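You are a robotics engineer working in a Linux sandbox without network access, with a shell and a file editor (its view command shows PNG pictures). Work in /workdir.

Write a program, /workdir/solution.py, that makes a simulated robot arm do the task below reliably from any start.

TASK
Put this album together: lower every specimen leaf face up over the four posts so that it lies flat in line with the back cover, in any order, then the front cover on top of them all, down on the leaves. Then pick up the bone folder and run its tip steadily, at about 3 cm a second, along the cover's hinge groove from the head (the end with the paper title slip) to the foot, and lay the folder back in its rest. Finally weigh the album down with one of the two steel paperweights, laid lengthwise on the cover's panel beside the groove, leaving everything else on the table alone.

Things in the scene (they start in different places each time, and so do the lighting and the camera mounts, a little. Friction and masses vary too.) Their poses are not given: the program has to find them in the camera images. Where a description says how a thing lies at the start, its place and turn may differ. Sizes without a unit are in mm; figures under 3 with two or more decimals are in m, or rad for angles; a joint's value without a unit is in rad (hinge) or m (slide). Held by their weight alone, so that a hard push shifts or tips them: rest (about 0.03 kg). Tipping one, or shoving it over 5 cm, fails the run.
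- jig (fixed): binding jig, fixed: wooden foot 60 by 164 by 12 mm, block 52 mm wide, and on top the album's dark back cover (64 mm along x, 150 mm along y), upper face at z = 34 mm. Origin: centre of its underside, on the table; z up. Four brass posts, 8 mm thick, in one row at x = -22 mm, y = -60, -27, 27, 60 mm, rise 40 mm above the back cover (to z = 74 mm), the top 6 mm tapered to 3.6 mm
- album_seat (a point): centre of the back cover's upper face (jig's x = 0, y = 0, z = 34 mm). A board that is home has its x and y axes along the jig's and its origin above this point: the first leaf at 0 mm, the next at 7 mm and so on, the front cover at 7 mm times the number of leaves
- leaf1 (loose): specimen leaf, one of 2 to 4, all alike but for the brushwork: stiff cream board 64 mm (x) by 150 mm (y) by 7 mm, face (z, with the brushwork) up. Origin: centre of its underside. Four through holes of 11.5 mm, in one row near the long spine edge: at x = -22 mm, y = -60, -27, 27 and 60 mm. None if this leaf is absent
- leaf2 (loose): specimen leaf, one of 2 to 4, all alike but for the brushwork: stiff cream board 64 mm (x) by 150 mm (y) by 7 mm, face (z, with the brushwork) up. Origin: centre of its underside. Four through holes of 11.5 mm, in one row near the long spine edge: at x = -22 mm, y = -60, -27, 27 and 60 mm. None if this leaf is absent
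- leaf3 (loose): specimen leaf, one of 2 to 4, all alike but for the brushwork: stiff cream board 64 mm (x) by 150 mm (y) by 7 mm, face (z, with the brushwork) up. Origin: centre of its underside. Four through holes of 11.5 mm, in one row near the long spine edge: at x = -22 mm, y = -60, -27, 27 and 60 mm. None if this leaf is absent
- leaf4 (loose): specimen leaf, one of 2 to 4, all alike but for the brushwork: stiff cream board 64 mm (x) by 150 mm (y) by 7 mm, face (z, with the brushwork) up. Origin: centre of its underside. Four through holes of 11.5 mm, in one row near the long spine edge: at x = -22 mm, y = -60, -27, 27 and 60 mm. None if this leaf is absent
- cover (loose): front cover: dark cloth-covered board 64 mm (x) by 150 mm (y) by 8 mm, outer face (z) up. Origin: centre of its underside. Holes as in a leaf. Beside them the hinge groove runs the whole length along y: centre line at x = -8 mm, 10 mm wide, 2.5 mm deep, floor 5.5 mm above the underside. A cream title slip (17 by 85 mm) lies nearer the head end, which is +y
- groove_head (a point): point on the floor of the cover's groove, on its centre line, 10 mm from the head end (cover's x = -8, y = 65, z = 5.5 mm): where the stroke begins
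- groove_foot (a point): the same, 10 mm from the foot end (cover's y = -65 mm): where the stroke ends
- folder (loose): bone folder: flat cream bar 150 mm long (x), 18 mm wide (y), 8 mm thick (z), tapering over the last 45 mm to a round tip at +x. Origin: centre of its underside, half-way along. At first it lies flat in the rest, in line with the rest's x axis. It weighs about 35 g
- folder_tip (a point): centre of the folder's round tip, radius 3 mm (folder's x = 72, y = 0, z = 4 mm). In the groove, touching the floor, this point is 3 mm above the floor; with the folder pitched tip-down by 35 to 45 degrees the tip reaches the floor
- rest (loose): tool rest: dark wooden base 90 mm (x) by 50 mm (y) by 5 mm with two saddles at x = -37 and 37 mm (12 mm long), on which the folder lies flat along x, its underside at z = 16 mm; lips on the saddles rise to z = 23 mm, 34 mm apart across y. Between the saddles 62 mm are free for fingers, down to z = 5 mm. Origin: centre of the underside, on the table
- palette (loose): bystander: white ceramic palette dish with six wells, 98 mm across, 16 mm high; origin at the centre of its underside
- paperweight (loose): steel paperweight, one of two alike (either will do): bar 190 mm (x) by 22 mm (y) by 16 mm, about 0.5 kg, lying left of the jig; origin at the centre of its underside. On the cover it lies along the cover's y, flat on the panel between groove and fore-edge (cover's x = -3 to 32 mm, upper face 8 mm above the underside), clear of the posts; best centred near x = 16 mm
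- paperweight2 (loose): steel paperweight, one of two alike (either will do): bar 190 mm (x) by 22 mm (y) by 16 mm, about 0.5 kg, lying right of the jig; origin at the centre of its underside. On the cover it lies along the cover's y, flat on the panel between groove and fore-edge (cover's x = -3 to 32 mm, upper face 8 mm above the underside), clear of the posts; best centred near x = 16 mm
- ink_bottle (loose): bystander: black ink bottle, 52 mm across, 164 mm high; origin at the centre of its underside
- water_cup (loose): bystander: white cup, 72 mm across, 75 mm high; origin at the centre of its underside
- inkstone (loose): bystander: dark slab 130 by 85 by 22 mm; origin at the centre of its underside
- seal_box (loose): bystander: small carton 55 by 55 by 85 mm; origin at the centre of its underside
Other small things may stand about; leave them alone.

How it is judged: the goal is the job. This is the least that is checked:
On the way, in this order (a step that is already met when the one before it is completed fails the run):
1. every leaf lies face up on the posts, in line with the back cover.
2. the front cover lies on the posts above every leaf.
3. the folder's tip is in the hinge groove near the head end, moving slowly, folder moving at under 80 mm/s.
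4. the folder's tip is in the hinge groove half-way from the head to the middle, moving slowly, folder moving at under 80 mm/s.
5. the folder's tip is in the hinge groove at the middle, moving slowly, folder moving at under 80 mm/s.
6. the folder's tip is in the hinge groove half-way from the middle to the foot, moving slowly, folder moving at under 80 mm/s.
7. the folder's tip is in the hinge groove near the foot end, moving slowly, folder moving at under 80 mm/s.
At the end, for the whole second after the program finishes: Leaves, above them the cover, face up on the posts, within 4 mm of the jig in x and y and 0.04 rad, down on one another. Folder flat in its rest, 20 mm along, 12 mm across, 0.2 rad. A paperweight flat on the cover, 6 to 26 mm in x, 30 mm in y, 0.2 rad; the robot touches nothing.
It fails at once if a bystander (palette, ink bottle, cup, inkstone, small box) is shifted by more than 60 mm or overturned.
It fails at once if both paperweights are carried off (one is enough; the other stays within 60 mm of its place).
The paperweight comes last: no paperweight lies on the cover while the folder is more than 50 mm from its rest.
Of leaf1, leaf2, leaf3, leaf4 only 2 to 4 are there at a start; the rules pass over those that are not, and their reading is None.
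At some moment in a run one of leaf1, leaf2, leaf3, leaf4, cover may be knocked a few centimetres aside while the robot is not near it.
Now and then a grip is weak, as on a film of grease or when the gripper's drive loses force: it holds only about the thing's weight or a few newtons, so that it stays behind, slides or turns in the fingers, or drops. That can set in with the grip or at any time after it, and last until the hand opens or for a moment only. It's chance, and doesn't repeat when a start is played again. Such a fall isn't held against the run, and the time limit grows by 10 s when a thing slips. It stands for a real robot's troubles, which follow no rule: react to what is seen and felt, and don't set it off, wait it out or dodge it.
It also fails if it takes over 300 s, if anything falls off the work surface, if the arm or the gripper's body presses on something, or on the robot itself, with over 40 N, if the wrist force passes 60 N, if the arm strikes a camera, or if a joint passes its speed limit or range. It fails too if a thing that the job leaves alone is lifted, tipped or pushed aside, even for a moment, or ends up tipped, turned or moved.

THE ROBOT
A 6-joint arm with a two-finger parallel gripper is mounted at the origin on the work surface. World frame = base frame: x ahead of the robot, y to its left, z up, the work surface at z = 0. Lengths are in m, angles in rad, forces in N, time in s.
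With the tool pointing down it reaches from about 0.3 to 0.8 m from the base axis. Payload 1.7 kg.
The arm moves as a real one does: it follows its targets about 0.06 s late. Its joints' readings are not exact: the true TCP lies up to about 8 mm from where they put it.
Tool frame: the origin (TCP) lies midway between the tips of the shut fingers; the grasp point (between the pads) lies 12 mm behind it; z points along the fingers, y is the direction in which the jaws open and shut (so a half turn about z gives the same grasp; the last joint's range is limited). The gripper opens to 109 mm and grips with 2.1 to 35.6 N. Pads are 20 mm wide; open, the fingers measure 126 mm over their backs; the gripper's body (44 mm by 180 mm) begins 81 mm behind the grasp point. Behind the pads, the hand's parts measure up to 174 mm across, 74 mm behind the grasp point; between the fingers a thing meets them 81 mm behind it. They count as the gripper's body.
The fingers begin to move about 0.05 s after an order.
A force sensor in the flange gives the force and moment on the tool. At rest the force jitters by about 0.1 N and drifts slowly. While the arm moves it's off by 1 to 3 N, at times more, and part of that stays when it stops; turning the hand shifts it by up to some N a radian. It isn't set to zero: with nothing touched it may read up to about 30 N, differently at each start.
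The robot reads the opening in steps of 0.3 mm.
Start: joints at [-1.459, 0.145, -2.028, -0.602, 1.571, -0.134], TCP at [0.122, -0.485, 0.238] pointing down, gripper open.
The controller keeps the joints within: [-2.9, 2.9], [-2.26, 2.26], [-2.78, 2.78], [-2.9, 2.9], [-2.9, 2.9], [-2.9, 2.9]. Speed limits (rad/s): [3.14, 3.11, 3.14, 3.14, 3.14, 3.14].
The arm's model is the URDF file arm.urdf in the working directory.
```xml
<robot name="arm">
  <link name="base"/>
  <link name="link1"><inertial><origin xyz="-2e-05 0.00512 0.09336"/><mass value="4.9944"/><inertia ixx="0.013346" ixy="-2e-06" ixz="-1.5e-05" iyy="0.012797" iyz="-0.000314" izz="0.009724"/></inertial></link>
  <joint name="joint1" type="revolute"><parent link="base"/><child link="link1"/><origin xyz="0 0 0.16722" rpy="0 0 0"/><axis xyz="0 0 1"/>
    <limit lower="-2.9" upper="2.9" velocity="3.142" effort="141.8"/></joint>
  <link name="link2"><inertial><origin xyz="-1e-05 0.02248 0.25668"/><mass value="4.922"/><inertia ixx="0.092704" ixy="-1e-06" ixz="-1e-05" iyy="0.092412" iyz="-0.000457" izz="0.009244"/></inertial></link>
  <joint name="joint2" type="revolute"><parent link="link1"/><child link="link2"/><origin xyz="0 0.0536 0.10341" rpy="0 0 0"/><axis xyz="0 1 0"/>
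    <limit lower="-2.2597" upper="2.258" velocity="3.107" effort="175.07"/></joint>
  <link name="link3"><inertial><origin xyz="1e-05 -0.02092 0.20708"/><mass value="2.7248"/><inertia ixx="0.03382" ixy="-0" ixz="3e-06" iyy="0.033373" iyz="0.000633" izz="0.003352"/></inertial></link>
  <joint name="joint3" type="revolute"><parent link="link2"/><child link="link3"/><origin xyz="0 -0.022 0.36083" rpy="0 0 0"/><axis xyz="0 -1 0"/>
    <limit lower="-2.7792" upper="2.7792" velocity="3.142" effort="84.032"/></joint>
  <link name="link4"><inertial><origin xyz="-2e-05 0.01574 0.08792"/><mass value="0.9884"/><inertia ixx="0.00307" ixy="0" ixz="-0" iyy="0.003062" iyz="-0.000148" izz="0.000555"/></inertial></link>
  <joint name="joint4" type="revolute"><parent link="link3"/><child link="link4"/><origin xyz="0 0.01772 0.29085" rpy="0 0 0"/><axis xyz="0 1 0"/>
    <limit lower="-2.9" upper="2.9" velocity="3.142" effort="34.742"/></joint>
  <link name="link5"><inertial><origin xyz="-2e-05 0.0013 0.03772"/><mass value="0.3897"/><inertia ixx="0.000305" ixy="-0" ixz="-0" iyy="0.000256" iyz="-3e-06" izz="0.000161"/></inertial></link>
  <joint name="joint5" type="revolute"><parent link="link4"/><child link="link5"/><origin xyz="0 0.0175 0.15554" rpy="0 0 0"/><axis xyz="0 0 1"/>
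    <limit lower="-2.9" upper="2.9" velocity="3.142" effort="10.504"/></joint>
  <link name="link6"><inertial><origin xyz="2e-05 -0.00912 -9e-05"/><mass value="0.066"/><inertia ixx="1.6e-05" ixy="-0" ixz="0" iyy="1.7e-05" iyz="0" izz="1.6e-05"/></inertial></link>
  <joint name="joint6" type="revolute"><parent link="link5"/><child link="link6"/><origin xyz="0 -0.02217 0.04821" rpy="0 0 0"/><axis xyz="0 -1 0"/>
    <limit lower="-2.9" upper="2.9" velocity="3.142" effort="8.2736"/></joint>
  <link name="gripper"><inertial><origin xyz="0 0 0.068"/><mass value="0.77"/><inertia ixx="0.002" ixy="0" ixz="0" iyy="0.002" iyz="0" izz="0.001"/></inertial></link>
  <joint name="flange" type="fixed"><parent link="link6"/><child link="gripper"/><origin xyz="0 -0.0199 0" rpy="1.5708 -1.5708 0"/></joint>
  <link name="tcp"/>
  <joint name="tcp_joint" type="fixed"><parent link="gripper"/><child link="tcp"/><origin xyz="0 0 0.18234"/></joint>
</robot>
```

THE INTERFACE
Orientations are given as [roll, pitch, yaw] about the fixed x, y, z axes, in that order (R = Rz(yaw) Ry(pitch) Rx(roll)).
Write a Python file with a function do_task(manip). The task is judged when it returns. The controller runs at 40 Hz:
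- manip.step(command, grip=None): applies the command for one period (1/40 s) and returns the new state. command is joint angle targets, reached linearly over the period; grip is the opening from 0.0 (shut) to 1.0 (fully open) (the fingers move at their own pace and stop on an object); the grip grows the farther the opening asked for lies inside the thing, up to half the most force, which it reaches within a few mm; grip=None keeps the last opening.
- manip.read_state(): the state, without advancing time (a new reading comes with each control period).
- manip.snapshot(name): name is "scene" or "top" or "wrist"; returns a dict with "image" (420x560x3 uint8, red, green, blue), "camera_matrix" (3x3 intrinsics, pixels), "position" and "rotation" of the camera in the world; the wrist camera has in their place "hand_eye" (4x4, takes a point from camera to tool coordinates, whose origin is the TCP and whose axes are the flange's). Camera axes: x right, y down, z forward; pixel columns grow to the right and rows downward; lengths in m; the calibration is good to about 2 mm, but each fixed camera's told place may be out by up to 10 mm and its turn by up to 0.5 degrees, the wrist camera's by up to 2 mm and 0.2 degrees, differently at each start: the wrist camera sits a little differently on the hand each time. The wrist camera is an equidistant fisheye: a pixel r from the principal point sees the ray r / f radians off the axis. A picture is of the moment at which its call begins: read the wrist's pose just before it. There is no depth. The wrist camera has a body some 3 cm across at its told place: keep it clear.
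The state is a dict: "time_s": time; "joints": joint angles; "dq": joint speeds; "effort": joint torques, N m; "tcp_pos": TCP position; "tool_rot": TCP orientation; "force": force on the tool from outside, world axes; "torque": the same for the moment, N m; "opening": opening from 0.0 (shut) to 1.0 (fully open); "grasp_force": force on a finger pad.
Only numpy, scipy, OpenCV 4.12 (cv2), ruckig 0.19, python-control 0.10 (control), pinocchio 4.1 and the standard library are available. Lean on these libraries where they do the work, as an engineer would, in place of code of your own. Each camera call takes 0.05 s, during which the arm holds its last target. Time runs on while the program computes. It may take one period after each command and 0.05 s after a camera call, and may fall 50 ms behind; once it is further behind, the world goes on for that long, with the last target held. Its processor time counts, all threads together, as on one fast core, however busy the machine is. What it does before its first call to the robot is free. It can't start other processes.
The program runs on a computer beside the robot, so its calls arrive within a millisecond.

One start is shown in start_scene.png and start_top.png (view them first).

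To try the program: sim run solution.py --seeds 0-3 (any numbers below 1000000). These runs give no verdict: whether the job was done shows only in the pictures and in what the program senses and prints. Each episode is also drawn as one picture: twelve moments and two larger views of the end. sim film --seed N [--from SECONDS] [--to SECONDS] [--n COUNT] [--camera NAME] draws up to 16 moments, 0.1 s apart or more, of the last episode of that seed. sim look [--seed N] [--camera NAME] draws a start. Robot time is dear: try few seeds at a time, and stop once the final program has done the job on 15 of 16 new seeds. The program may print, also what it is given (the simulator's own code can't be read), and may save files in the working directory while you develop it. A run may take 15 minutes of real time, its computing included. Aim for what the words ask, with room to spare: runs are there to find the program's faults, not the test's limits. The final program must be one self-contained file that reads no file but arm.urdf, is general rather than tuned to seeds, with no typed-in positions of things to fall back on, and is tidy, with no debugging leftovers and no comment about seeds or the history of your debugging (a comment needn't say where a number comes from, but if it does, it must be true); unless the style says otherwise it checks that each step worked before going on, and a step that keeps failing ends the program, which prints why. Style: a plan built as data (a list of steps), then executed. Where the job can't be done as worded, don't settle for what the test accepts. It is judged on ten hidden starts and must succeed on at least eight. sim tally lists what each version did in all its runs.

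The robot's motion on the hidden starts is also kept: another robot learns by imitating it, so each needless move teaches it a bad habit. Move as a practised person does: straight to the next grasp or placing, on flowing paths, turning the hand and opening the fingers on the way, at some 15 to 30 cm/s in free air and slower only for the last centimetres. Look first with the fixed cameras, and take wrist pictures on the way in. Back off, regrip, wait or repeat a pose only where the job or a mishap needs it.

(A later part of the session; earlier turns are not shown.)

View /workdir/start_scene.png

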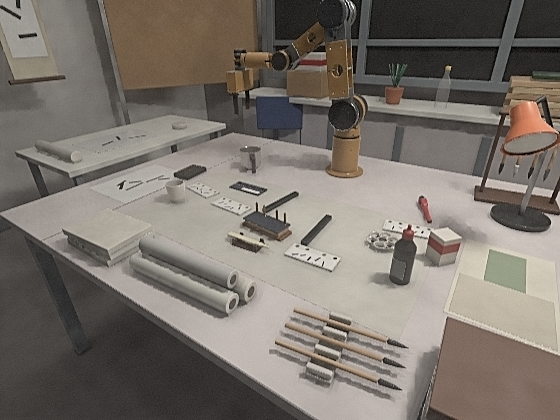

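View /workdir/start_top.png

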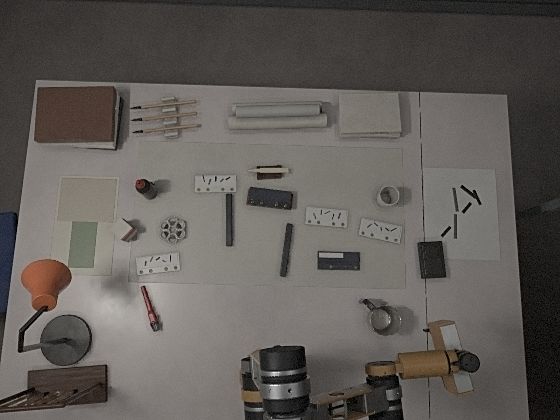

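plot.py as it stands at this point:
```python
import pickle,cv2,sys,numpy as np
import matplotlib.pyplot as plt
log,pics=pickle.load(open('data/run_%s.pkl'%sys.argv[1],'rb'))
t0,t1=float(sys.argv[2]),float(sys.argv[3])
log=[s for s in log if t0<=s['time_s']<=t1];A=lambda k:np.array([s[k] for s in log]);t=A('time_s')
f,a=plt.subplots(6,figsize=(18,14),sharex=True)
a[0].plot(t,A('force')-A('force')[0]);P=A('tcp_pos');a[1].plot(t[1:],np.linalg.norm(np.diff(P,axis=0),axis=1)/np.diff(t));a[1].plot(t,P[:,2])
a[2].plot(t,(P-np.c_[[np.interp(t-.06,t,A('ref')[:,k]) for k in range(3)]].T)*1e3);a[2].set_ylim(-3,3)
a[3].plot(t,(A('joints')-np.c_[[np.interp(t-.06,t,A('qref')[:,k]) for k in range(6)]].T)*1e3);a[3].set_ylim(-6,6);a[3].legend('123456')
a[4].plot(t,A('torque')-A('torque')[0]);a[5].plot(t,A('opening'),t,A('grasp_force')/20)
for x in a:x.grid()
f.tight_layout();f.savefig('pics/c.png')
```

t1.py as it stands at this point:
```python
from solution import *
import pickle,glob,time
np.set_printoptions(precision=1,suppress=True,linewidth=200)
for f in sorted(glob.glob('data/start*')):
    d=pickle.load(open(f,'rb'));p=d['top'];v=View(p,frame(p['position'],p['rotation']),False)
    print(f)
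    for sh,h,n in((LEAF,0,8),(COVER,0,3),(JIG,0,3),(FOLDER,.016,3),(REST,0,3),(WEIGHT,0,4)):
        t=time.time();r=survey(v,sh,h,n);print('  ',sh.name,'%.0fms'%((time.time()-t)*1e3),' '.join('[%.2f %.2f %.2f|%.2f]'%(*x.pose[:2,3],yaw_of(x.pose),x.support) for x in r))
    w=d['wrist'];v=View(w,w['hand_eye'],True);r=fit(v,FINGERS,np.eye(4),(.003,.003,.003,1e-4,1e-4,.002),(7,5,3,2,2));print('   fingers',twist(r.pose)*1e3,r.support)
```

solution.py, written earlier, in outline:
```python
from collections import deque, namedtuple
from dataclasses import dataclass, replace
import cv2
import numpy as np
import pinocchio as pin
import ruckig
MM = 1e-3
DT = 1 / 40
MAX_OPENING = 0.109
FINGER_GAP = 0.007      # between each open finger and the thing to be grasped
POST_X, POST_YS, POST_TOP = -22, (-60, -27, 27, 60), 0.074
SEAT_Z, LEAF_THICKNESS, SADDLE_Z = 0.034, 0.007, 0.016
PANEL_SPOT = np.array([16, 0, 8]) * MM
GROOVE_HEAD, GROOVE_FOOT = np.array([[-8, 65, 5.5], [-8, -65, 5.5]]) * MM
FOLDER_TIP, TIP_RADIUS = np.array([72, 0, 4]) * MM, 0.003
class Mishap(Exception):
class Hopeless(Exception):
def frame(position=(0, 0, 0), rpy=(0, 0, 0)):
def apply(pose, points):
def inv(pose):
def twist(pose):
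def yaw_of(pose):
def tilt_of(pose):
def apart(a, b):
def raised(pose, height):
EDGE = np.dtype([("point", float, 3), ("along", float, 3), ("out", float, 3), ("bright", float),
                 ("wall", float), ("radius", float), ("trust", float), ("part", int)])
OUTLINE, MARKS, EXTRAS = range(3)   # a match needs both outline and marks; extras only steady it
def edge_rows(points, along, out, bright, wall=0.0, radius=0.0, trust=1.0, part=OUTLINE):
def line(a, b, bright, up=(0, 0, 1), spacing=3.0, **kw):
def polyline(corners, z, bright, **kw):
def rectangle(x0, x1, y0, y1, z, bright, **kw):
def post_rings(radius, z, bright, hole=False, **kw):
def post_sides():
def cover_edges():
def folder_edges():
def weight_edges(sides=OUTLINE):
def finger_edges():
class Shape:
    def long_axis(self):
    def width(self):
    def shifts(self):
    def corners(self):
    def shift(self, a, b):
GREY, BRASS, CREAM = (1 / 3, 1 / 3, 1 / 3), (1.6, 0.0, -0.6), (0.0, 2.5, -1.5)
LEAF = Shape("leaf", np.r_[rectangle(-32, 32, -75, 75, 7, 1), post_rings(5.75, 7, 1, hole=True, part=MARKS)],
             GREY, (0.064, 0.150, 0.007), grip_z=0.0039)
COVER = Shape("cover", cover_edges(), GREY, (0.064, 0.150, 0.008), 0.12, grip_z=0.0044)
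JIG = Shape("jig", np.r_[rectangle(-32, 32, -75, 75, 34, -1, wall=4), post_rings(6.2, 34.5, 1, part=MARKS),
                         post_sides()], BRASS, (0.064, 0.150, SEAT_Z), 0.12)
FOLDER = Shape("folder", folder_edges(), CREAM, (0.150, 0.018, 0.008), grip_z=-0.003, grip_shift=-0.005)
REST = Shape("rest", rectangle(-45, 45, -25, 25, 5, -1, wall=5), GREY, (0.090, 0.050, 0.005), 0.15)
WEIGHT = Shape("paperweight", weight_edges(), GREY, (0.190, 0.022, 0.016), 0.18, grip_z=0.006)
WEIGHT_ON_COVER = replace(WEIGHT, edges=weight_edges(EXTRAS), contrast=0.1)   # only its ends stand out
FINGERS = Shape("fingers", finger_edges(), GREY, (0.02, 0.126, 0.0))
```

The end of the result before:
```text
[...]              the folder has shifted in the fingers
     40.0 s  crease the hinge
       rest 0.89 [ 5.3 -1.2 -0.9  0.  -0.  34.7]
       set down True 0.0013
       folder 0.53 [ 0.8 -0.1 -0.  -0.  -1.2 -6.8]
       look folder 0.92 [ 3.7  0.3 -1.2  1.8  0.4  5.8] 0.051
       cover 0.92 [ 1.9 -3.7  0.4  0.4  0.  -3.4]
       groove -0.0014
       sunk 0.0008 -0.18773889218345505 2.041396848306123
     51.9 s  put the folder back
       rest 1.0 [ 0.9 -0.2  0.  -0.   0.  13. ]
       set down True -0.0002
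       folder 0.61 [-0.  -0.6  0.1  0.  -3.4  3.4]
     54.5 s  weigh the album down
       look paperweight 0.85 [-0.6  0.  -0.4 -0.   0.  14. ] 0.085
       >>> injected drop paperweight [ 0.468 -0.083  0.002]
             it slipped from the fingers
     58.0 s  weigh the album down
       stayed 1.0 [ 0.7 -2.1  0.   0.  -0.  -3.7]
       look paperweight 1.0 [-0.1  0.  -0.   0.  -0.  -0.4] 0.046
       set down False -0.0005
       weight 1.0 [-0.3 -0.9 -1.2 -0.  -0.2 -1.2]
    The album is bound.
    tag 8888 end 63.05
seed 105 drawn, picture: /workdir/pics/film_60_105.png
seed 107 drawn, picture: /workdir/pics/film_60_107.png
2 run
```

```bash
cd /workdir && sim tally | tail -5; cat pics.py; python3 pics.py 8888 37.3 40.2; python3 plot.py 8888 36 41; sim film --seed 105 --from 20 --to 23.5 --n 4 --camera scene
```

```text
version 8, solution.py: 10 runs, on seeds 100-109; peak wrist force 11 N, highest fall 1 mm, largest shift of a thing to be left alone 2 mm
version 9, dev.py: 1 runs, on seeds 104; peak wrist force 6 N, highest fall 0 mm, largest shift of a thing to be left alone 0 mm
version 10, drop3.py: 1 runs, on seeds 107; peak wrist force 8 N, highest fall 0 mm, largest shift of a thing to be left alone 0 mm
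version 11, drop3.py: 2 runs, on seeds 105,107; peak wrist force 11 N, highest fall 5 mm, largest shift of a thing to be left alone 3 mm
The program as it stands hasn't run.
import pickle,cv2,sys,numpy as np
ims=[]
for k in range(1,len(sys.argv),3):
    log,pics=pickle.load(open('data/run_%s.pkl'%sys.argv[k],'rb'))
    t0,t1=float(sys.argv[k+1]),float(sys.argv[k+2])
    ims+=[cv2.putText(p['image'][:380,60:520,::-1].copy(),'%s #%d %.1f'%(sys.argv[k],i,p['state']['time_s']),(5,375),0,.6,(0,255,0)) for i,p in enumerate(pics) if t0<=p['state']['time_s']<=t1]
ims=ims[:16];n=(len(ims)+3)//4;ims+=[ims[0]*0]*4
cv2.imwrite('pics/a.png',np.vstack([np.hstack(ims[4*r:4*r+4]) for r in range(n)]))
picture: /workdir/pics/part_7_105.png
```

View /workdir/pics/part_7_105.png

View /workdir/pics/a.png

View /workdir/pics/c.png

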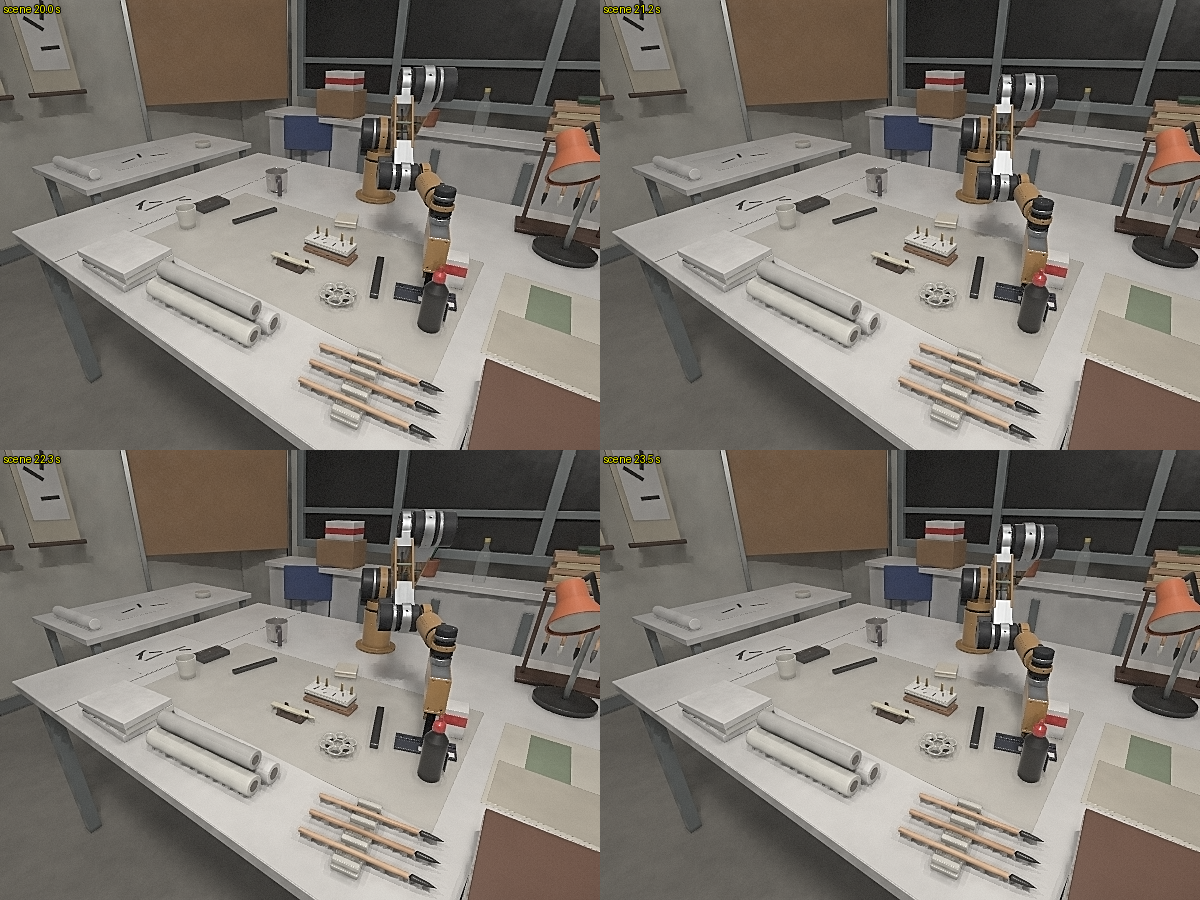

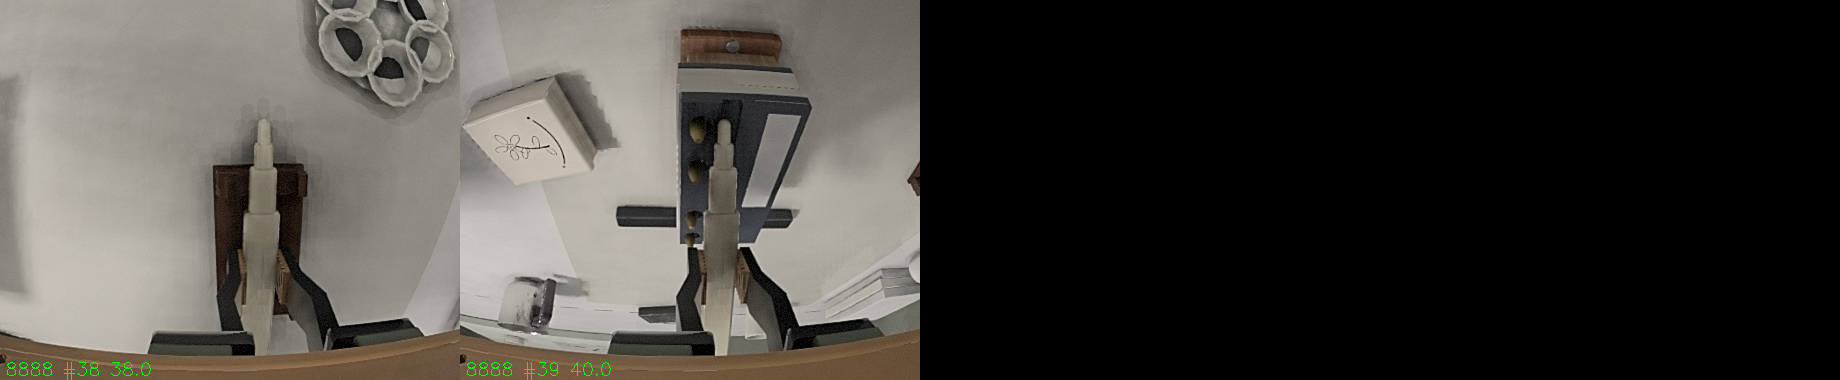

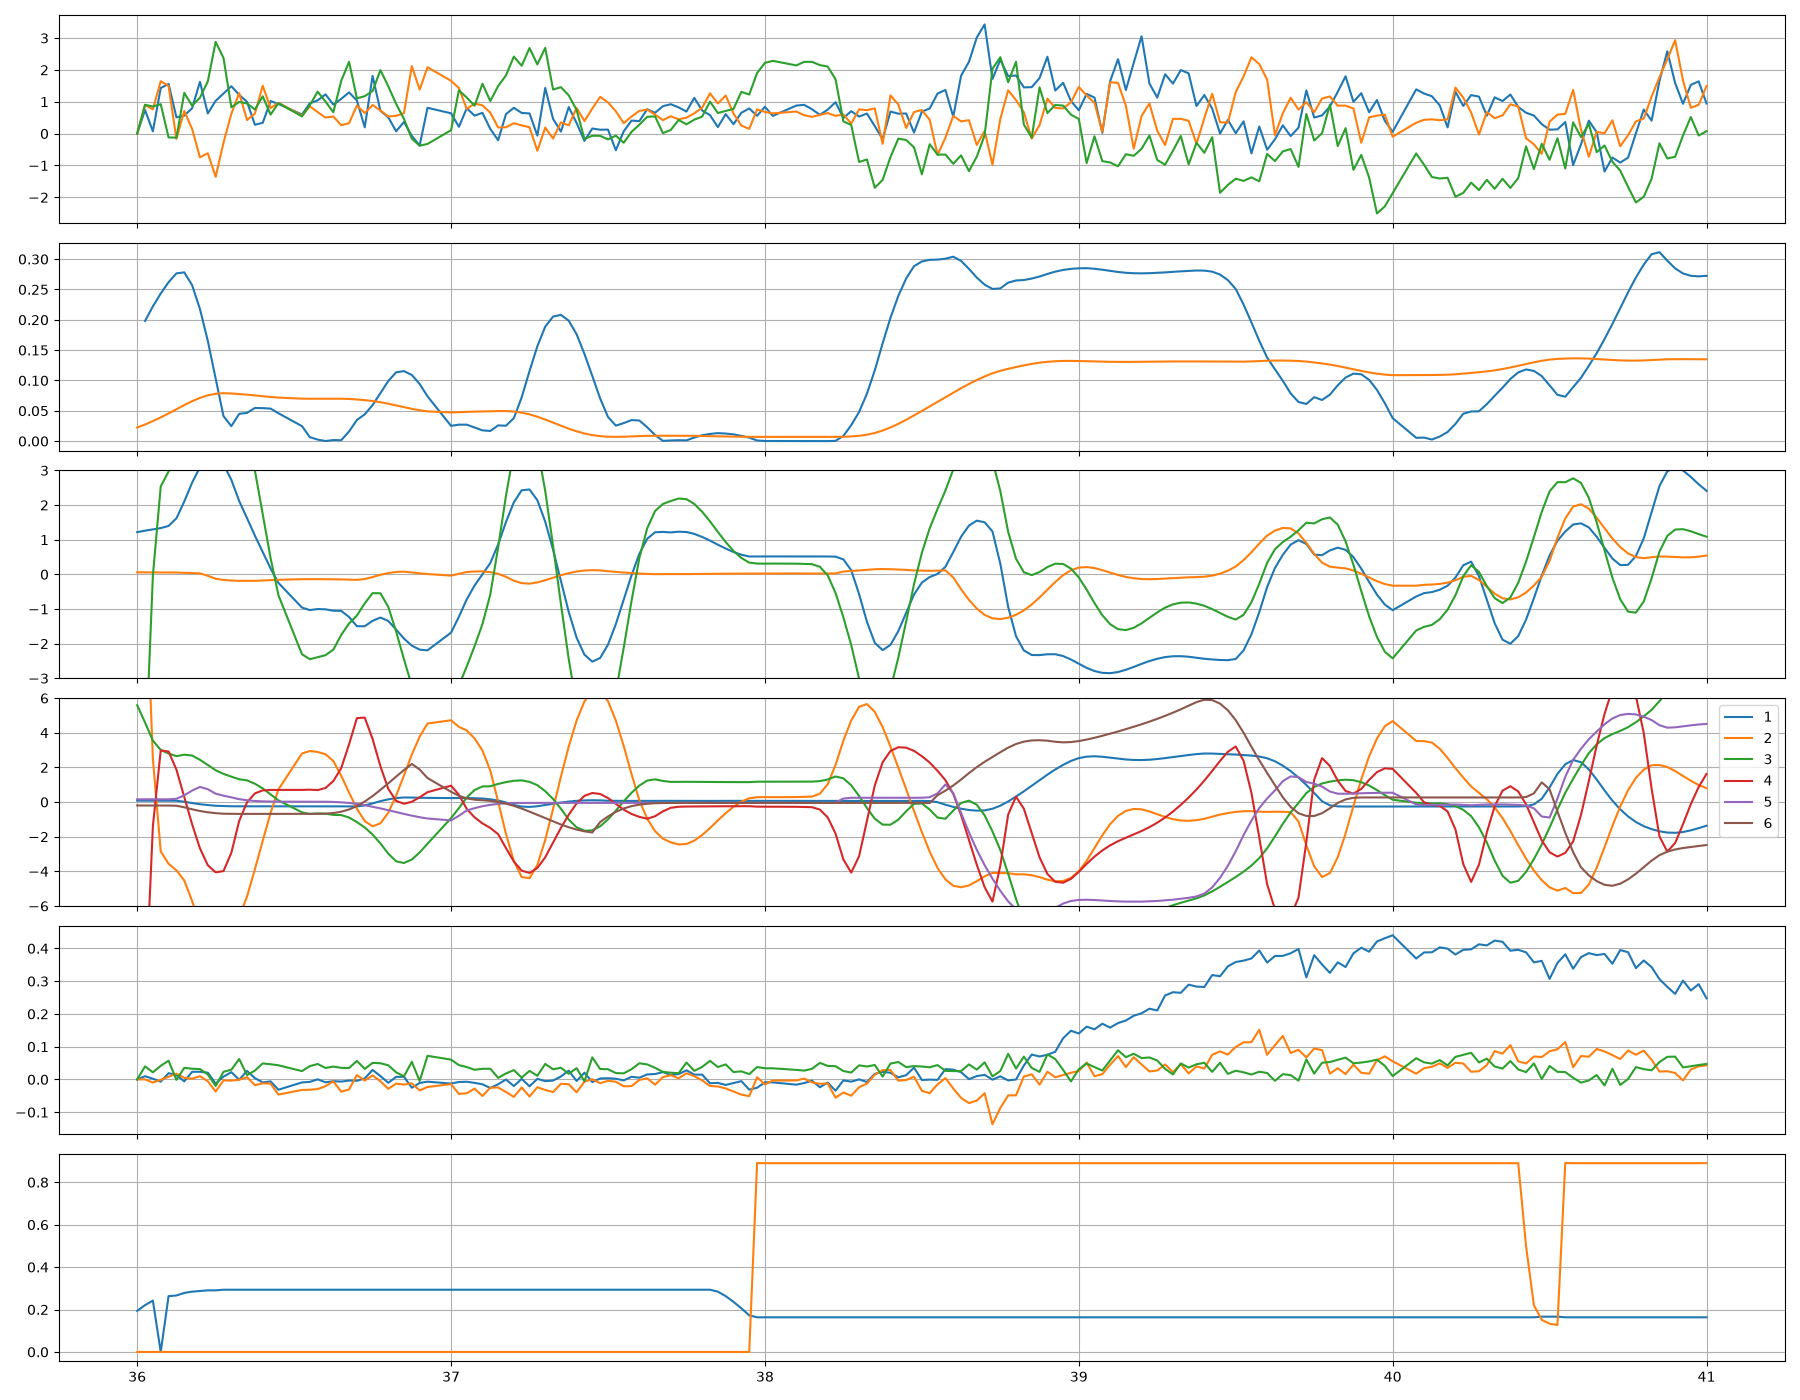

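```bash
cd /workdir && cat > t1.py <<'E'
import solution as S,dbg,numpy as np,glob,pickle,cv2
np.set_printoptions(suppress=True,precision=3,linewidth=200)
log,pics,view=dbg.load(S,'5295')
p=pics[1];v=S.View(p,S.frame(p['position'],p['rotation']),False)
b=S.find_bottles(v);print(b, pics[0]['hand_eye'])
for s in log[::6]:
    if 18.5<s['time_s']<25.5:
        T=S.frame(s['tcp_pos'],s['tool_rot']);print(round(s['time_s'],2),s['tcp_pos'],[S.apply(S.inv(T),x) for x in b],s['force']-log[700]['force'])
tops=[q for q in pics if q['name']=='top'];print([q['state']['time_s'] for q in tops])
cv2.imwrite('pics/b.png',cv2.resize(tops[0]['image'][100:330,100:460,::-1],None,fx=3.5,fy=3.5,interpolation=cv2.INTER_CUBIC))
E
python3 t1.py; python3 pics.py 5295 18 25.5; python3 plot.py 5295 18.5 25.5
```

```text
[array([0.677, 0.444, 0.16 ])] [[-0.001 -0.961 -0.278  0.079]
 [ 1.    -0.001 -0.    -0.022]
 [-0.    -0.278  0.961 -0.162]
 [ 0.     0.     0.     1.   ]]
18.58 [0.529 0.118 0.102] [array([ 0.32 ,  0.159, -0.057])] [-0.409  0.833  2.495]
18.73 [0.534 0.159 0.101] [array([ 0.273,  0.163, -0.059])] [0.032 3.06  2.62 ]
18.88 [0.54  0.2   0.101] [array([ 0.227,  0.162, -0.059])] [-1.353  2.454  3.219]
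19.03 [0.546 0.242 0.101] [array([ 0.181,  0.158, -0.058])] [0.399 2.852 0.279]
19.18 [0.552 0.283 0.101] [array([ 0.135,  0.151, -0.058])] [-0.513  0.529  1.893]
19.33 [0.558 0.325 0.101] [array([ 0.09 ,  0.141, -0.058])] [1.034 1.528 0.818]
19.48 [0.565 0.366 0.098] [array([ 0.048,  0.128, -0.061])] [0.746 2.119 1.733]
19.68 [0.564 0.393 0.067] [array([ 0.018,  0.121, -0.094])] [-0.593  1.881  0.415]
19.83 [0.569 0.397 0.056] [array([ 0.016,  0.117, -0.104])] [0.862 2.529 1.842]
19.98 [0.565 0.395 0.031] [array([ 0.015,  0.121, -0.128])] [0.234 3.107 1.863]
20.13 [0.562 0.393 0.012] [array([ 0.015,  0.123, -0.148])] [-1.695  1.155  3.984]
20.28 [0.562 0.394 0.005] [array([ 0.015,  0.124, -0.155])] [-0.777  0.924  2.88 ]
20.48 [0.563 0.395 0.   ] [array([ 0.014,  0.123, -0.16 ])] [-0.068  1.763  2.759]
20.63 [0.563 0.395 0.001] [array([ 0.014,  0.123, -0.159])] [0.267 1.175 2.009]
20.78 [ 0.563  0.395 -0.002] [array([ 0.014,  0.123, -0.161])] [-0.315  1.737  2.345]
20.93 [ 0.563  0.394 -0.003] [array([ 0.014,  0.123, -0.164])] [0.395 1.642 1.931]
21.08 [ 0.563  0.395 -0.003] [array([ 0.014,  0.123, -0.164])] [0.122 1.644 2.124]
21.23 [ 0.563  0.395 -0.003] [array([ 0.014,  0.123, -0.163])] [0.098 2.024 1.239]
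21.43 [ 0.563  0.395 -0.003] [array([ 0.014,  0.123, -0.163])] [0.063 2.089 0.527]
21.58 [0.564 0.395 0.013] [array([ 0.014,  0.122, -0.147])] [1.172 2.524 0.562]
21.73 [0.565 0.396 0.048] [array([ 0.014,  0.122, -0.111])] [0.457 1.546 1.59 ]
21.88 [0.565 0.395 0.06 ] [array([ 0.015,  0.122, -0.099])] [0.971 1.761 2.294]
22.13 [0.562 0.391 0.052] [array([ 0.017,  0.124, -0.109])] [0.642 1.829 2.455]
22.28 [0.562 0.391 0.051] [array([ 0.017,  0.124, -0.109])] [0.98  2.428 3.345]
22.43 [0.564 0.393 0.044] [array([ 0.017,  0.122, -0.117])] [0.04  2.266 2.91 ]
22.63 [0.564 0.394 0.039] [array([ 0.015,  0.122, -0.121])] [0.107 2.172 2.045]
22.78 [0.566 0.396 0.033] [array([ 0.014,  0.121, -0.126])] [0.099 3.515 4.34 ]
22.93 [0.562 0.394 0.007] [array([ 0.014,  0.123, -0.154])] [-0.382  1.949  1.774]
23.08 [ 0.563  0.395 -0.001] [array([ 0.014,  0.122, -0.161])] [-0.428  2.039  1.936]
23.28 [0.564 0.395 0.001] [array([ 0.014,  0.122, -0.159])] [0.233 1.978 1.72 ]
23.43 [0.565 0.396 0.001] [array([ 0.014,  0.121, -0.158])] [-0.226  1.801  2.899]
23.58 [ 0.564  0.395 -0.003] [array([ 0.014,  0.122, -0.163])] [-0.773  1.449  1.816]
23.73 [ 0.563  0.395 -0.004] [array([ 0.014,  0.122, -0.164])] [-0.517  1.581  2.451]
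23.88 [ 0.563  0.395 -0.004] [array([ 0.014,  0.122, -0.164])] [-0.51   1.228  3.075]
24.08 [ 0.564  0.395 -0.004] [array([ 0.014,  0.122, -0.164])] [-0.856  1.567  1.316]
24.23 [0.565 0.396 0.001] [array([ 0.014,  0.121, -0.158])] [0.124 2.396 0.721]
24.38 [0.565 0.396 0.029] [array([ 0.014,  0.121, -0.131])] [ 0.52  -0.409 -0.054]
24.53 [0.565 0.392 0.065] [array([ 0.018,  0.123, -0.094])] [1.491 3.81  0.621]
24.68 [0.56  0.366 0.084] [array([ 0.045,  0.133, -0.075])] [-0.028  2.456  1.309]
24.83 [0.555 0.324 0.086] [array([ 0.089,  0.146, -0.074])] [0.086 2.057 0.78 ]
24.98 [0.549 0.282 0.085] [array([ 0.134,  0.155, -0.075])] [-0.261  1.525  2.535]
25.13 [0.544 0.241 0.086] [array([ 0.18 ,  0.161, -0.074])] [0.349 1.921 1.646]
25.28 [0.539 0.199 0.086] [array([ 0.227,  0.164, -0.074])] [-1.515  1.418  1.336]
25.43 [0.533 0.158 0.086] [array([ 0.274,  0.164, -0.074])] [-1.495  3.413  1.299]
[0.05, 11.2583, 17.8333, 22.0583]
```

View /workdir/pics/a.png

View /workdir/pics/b.png

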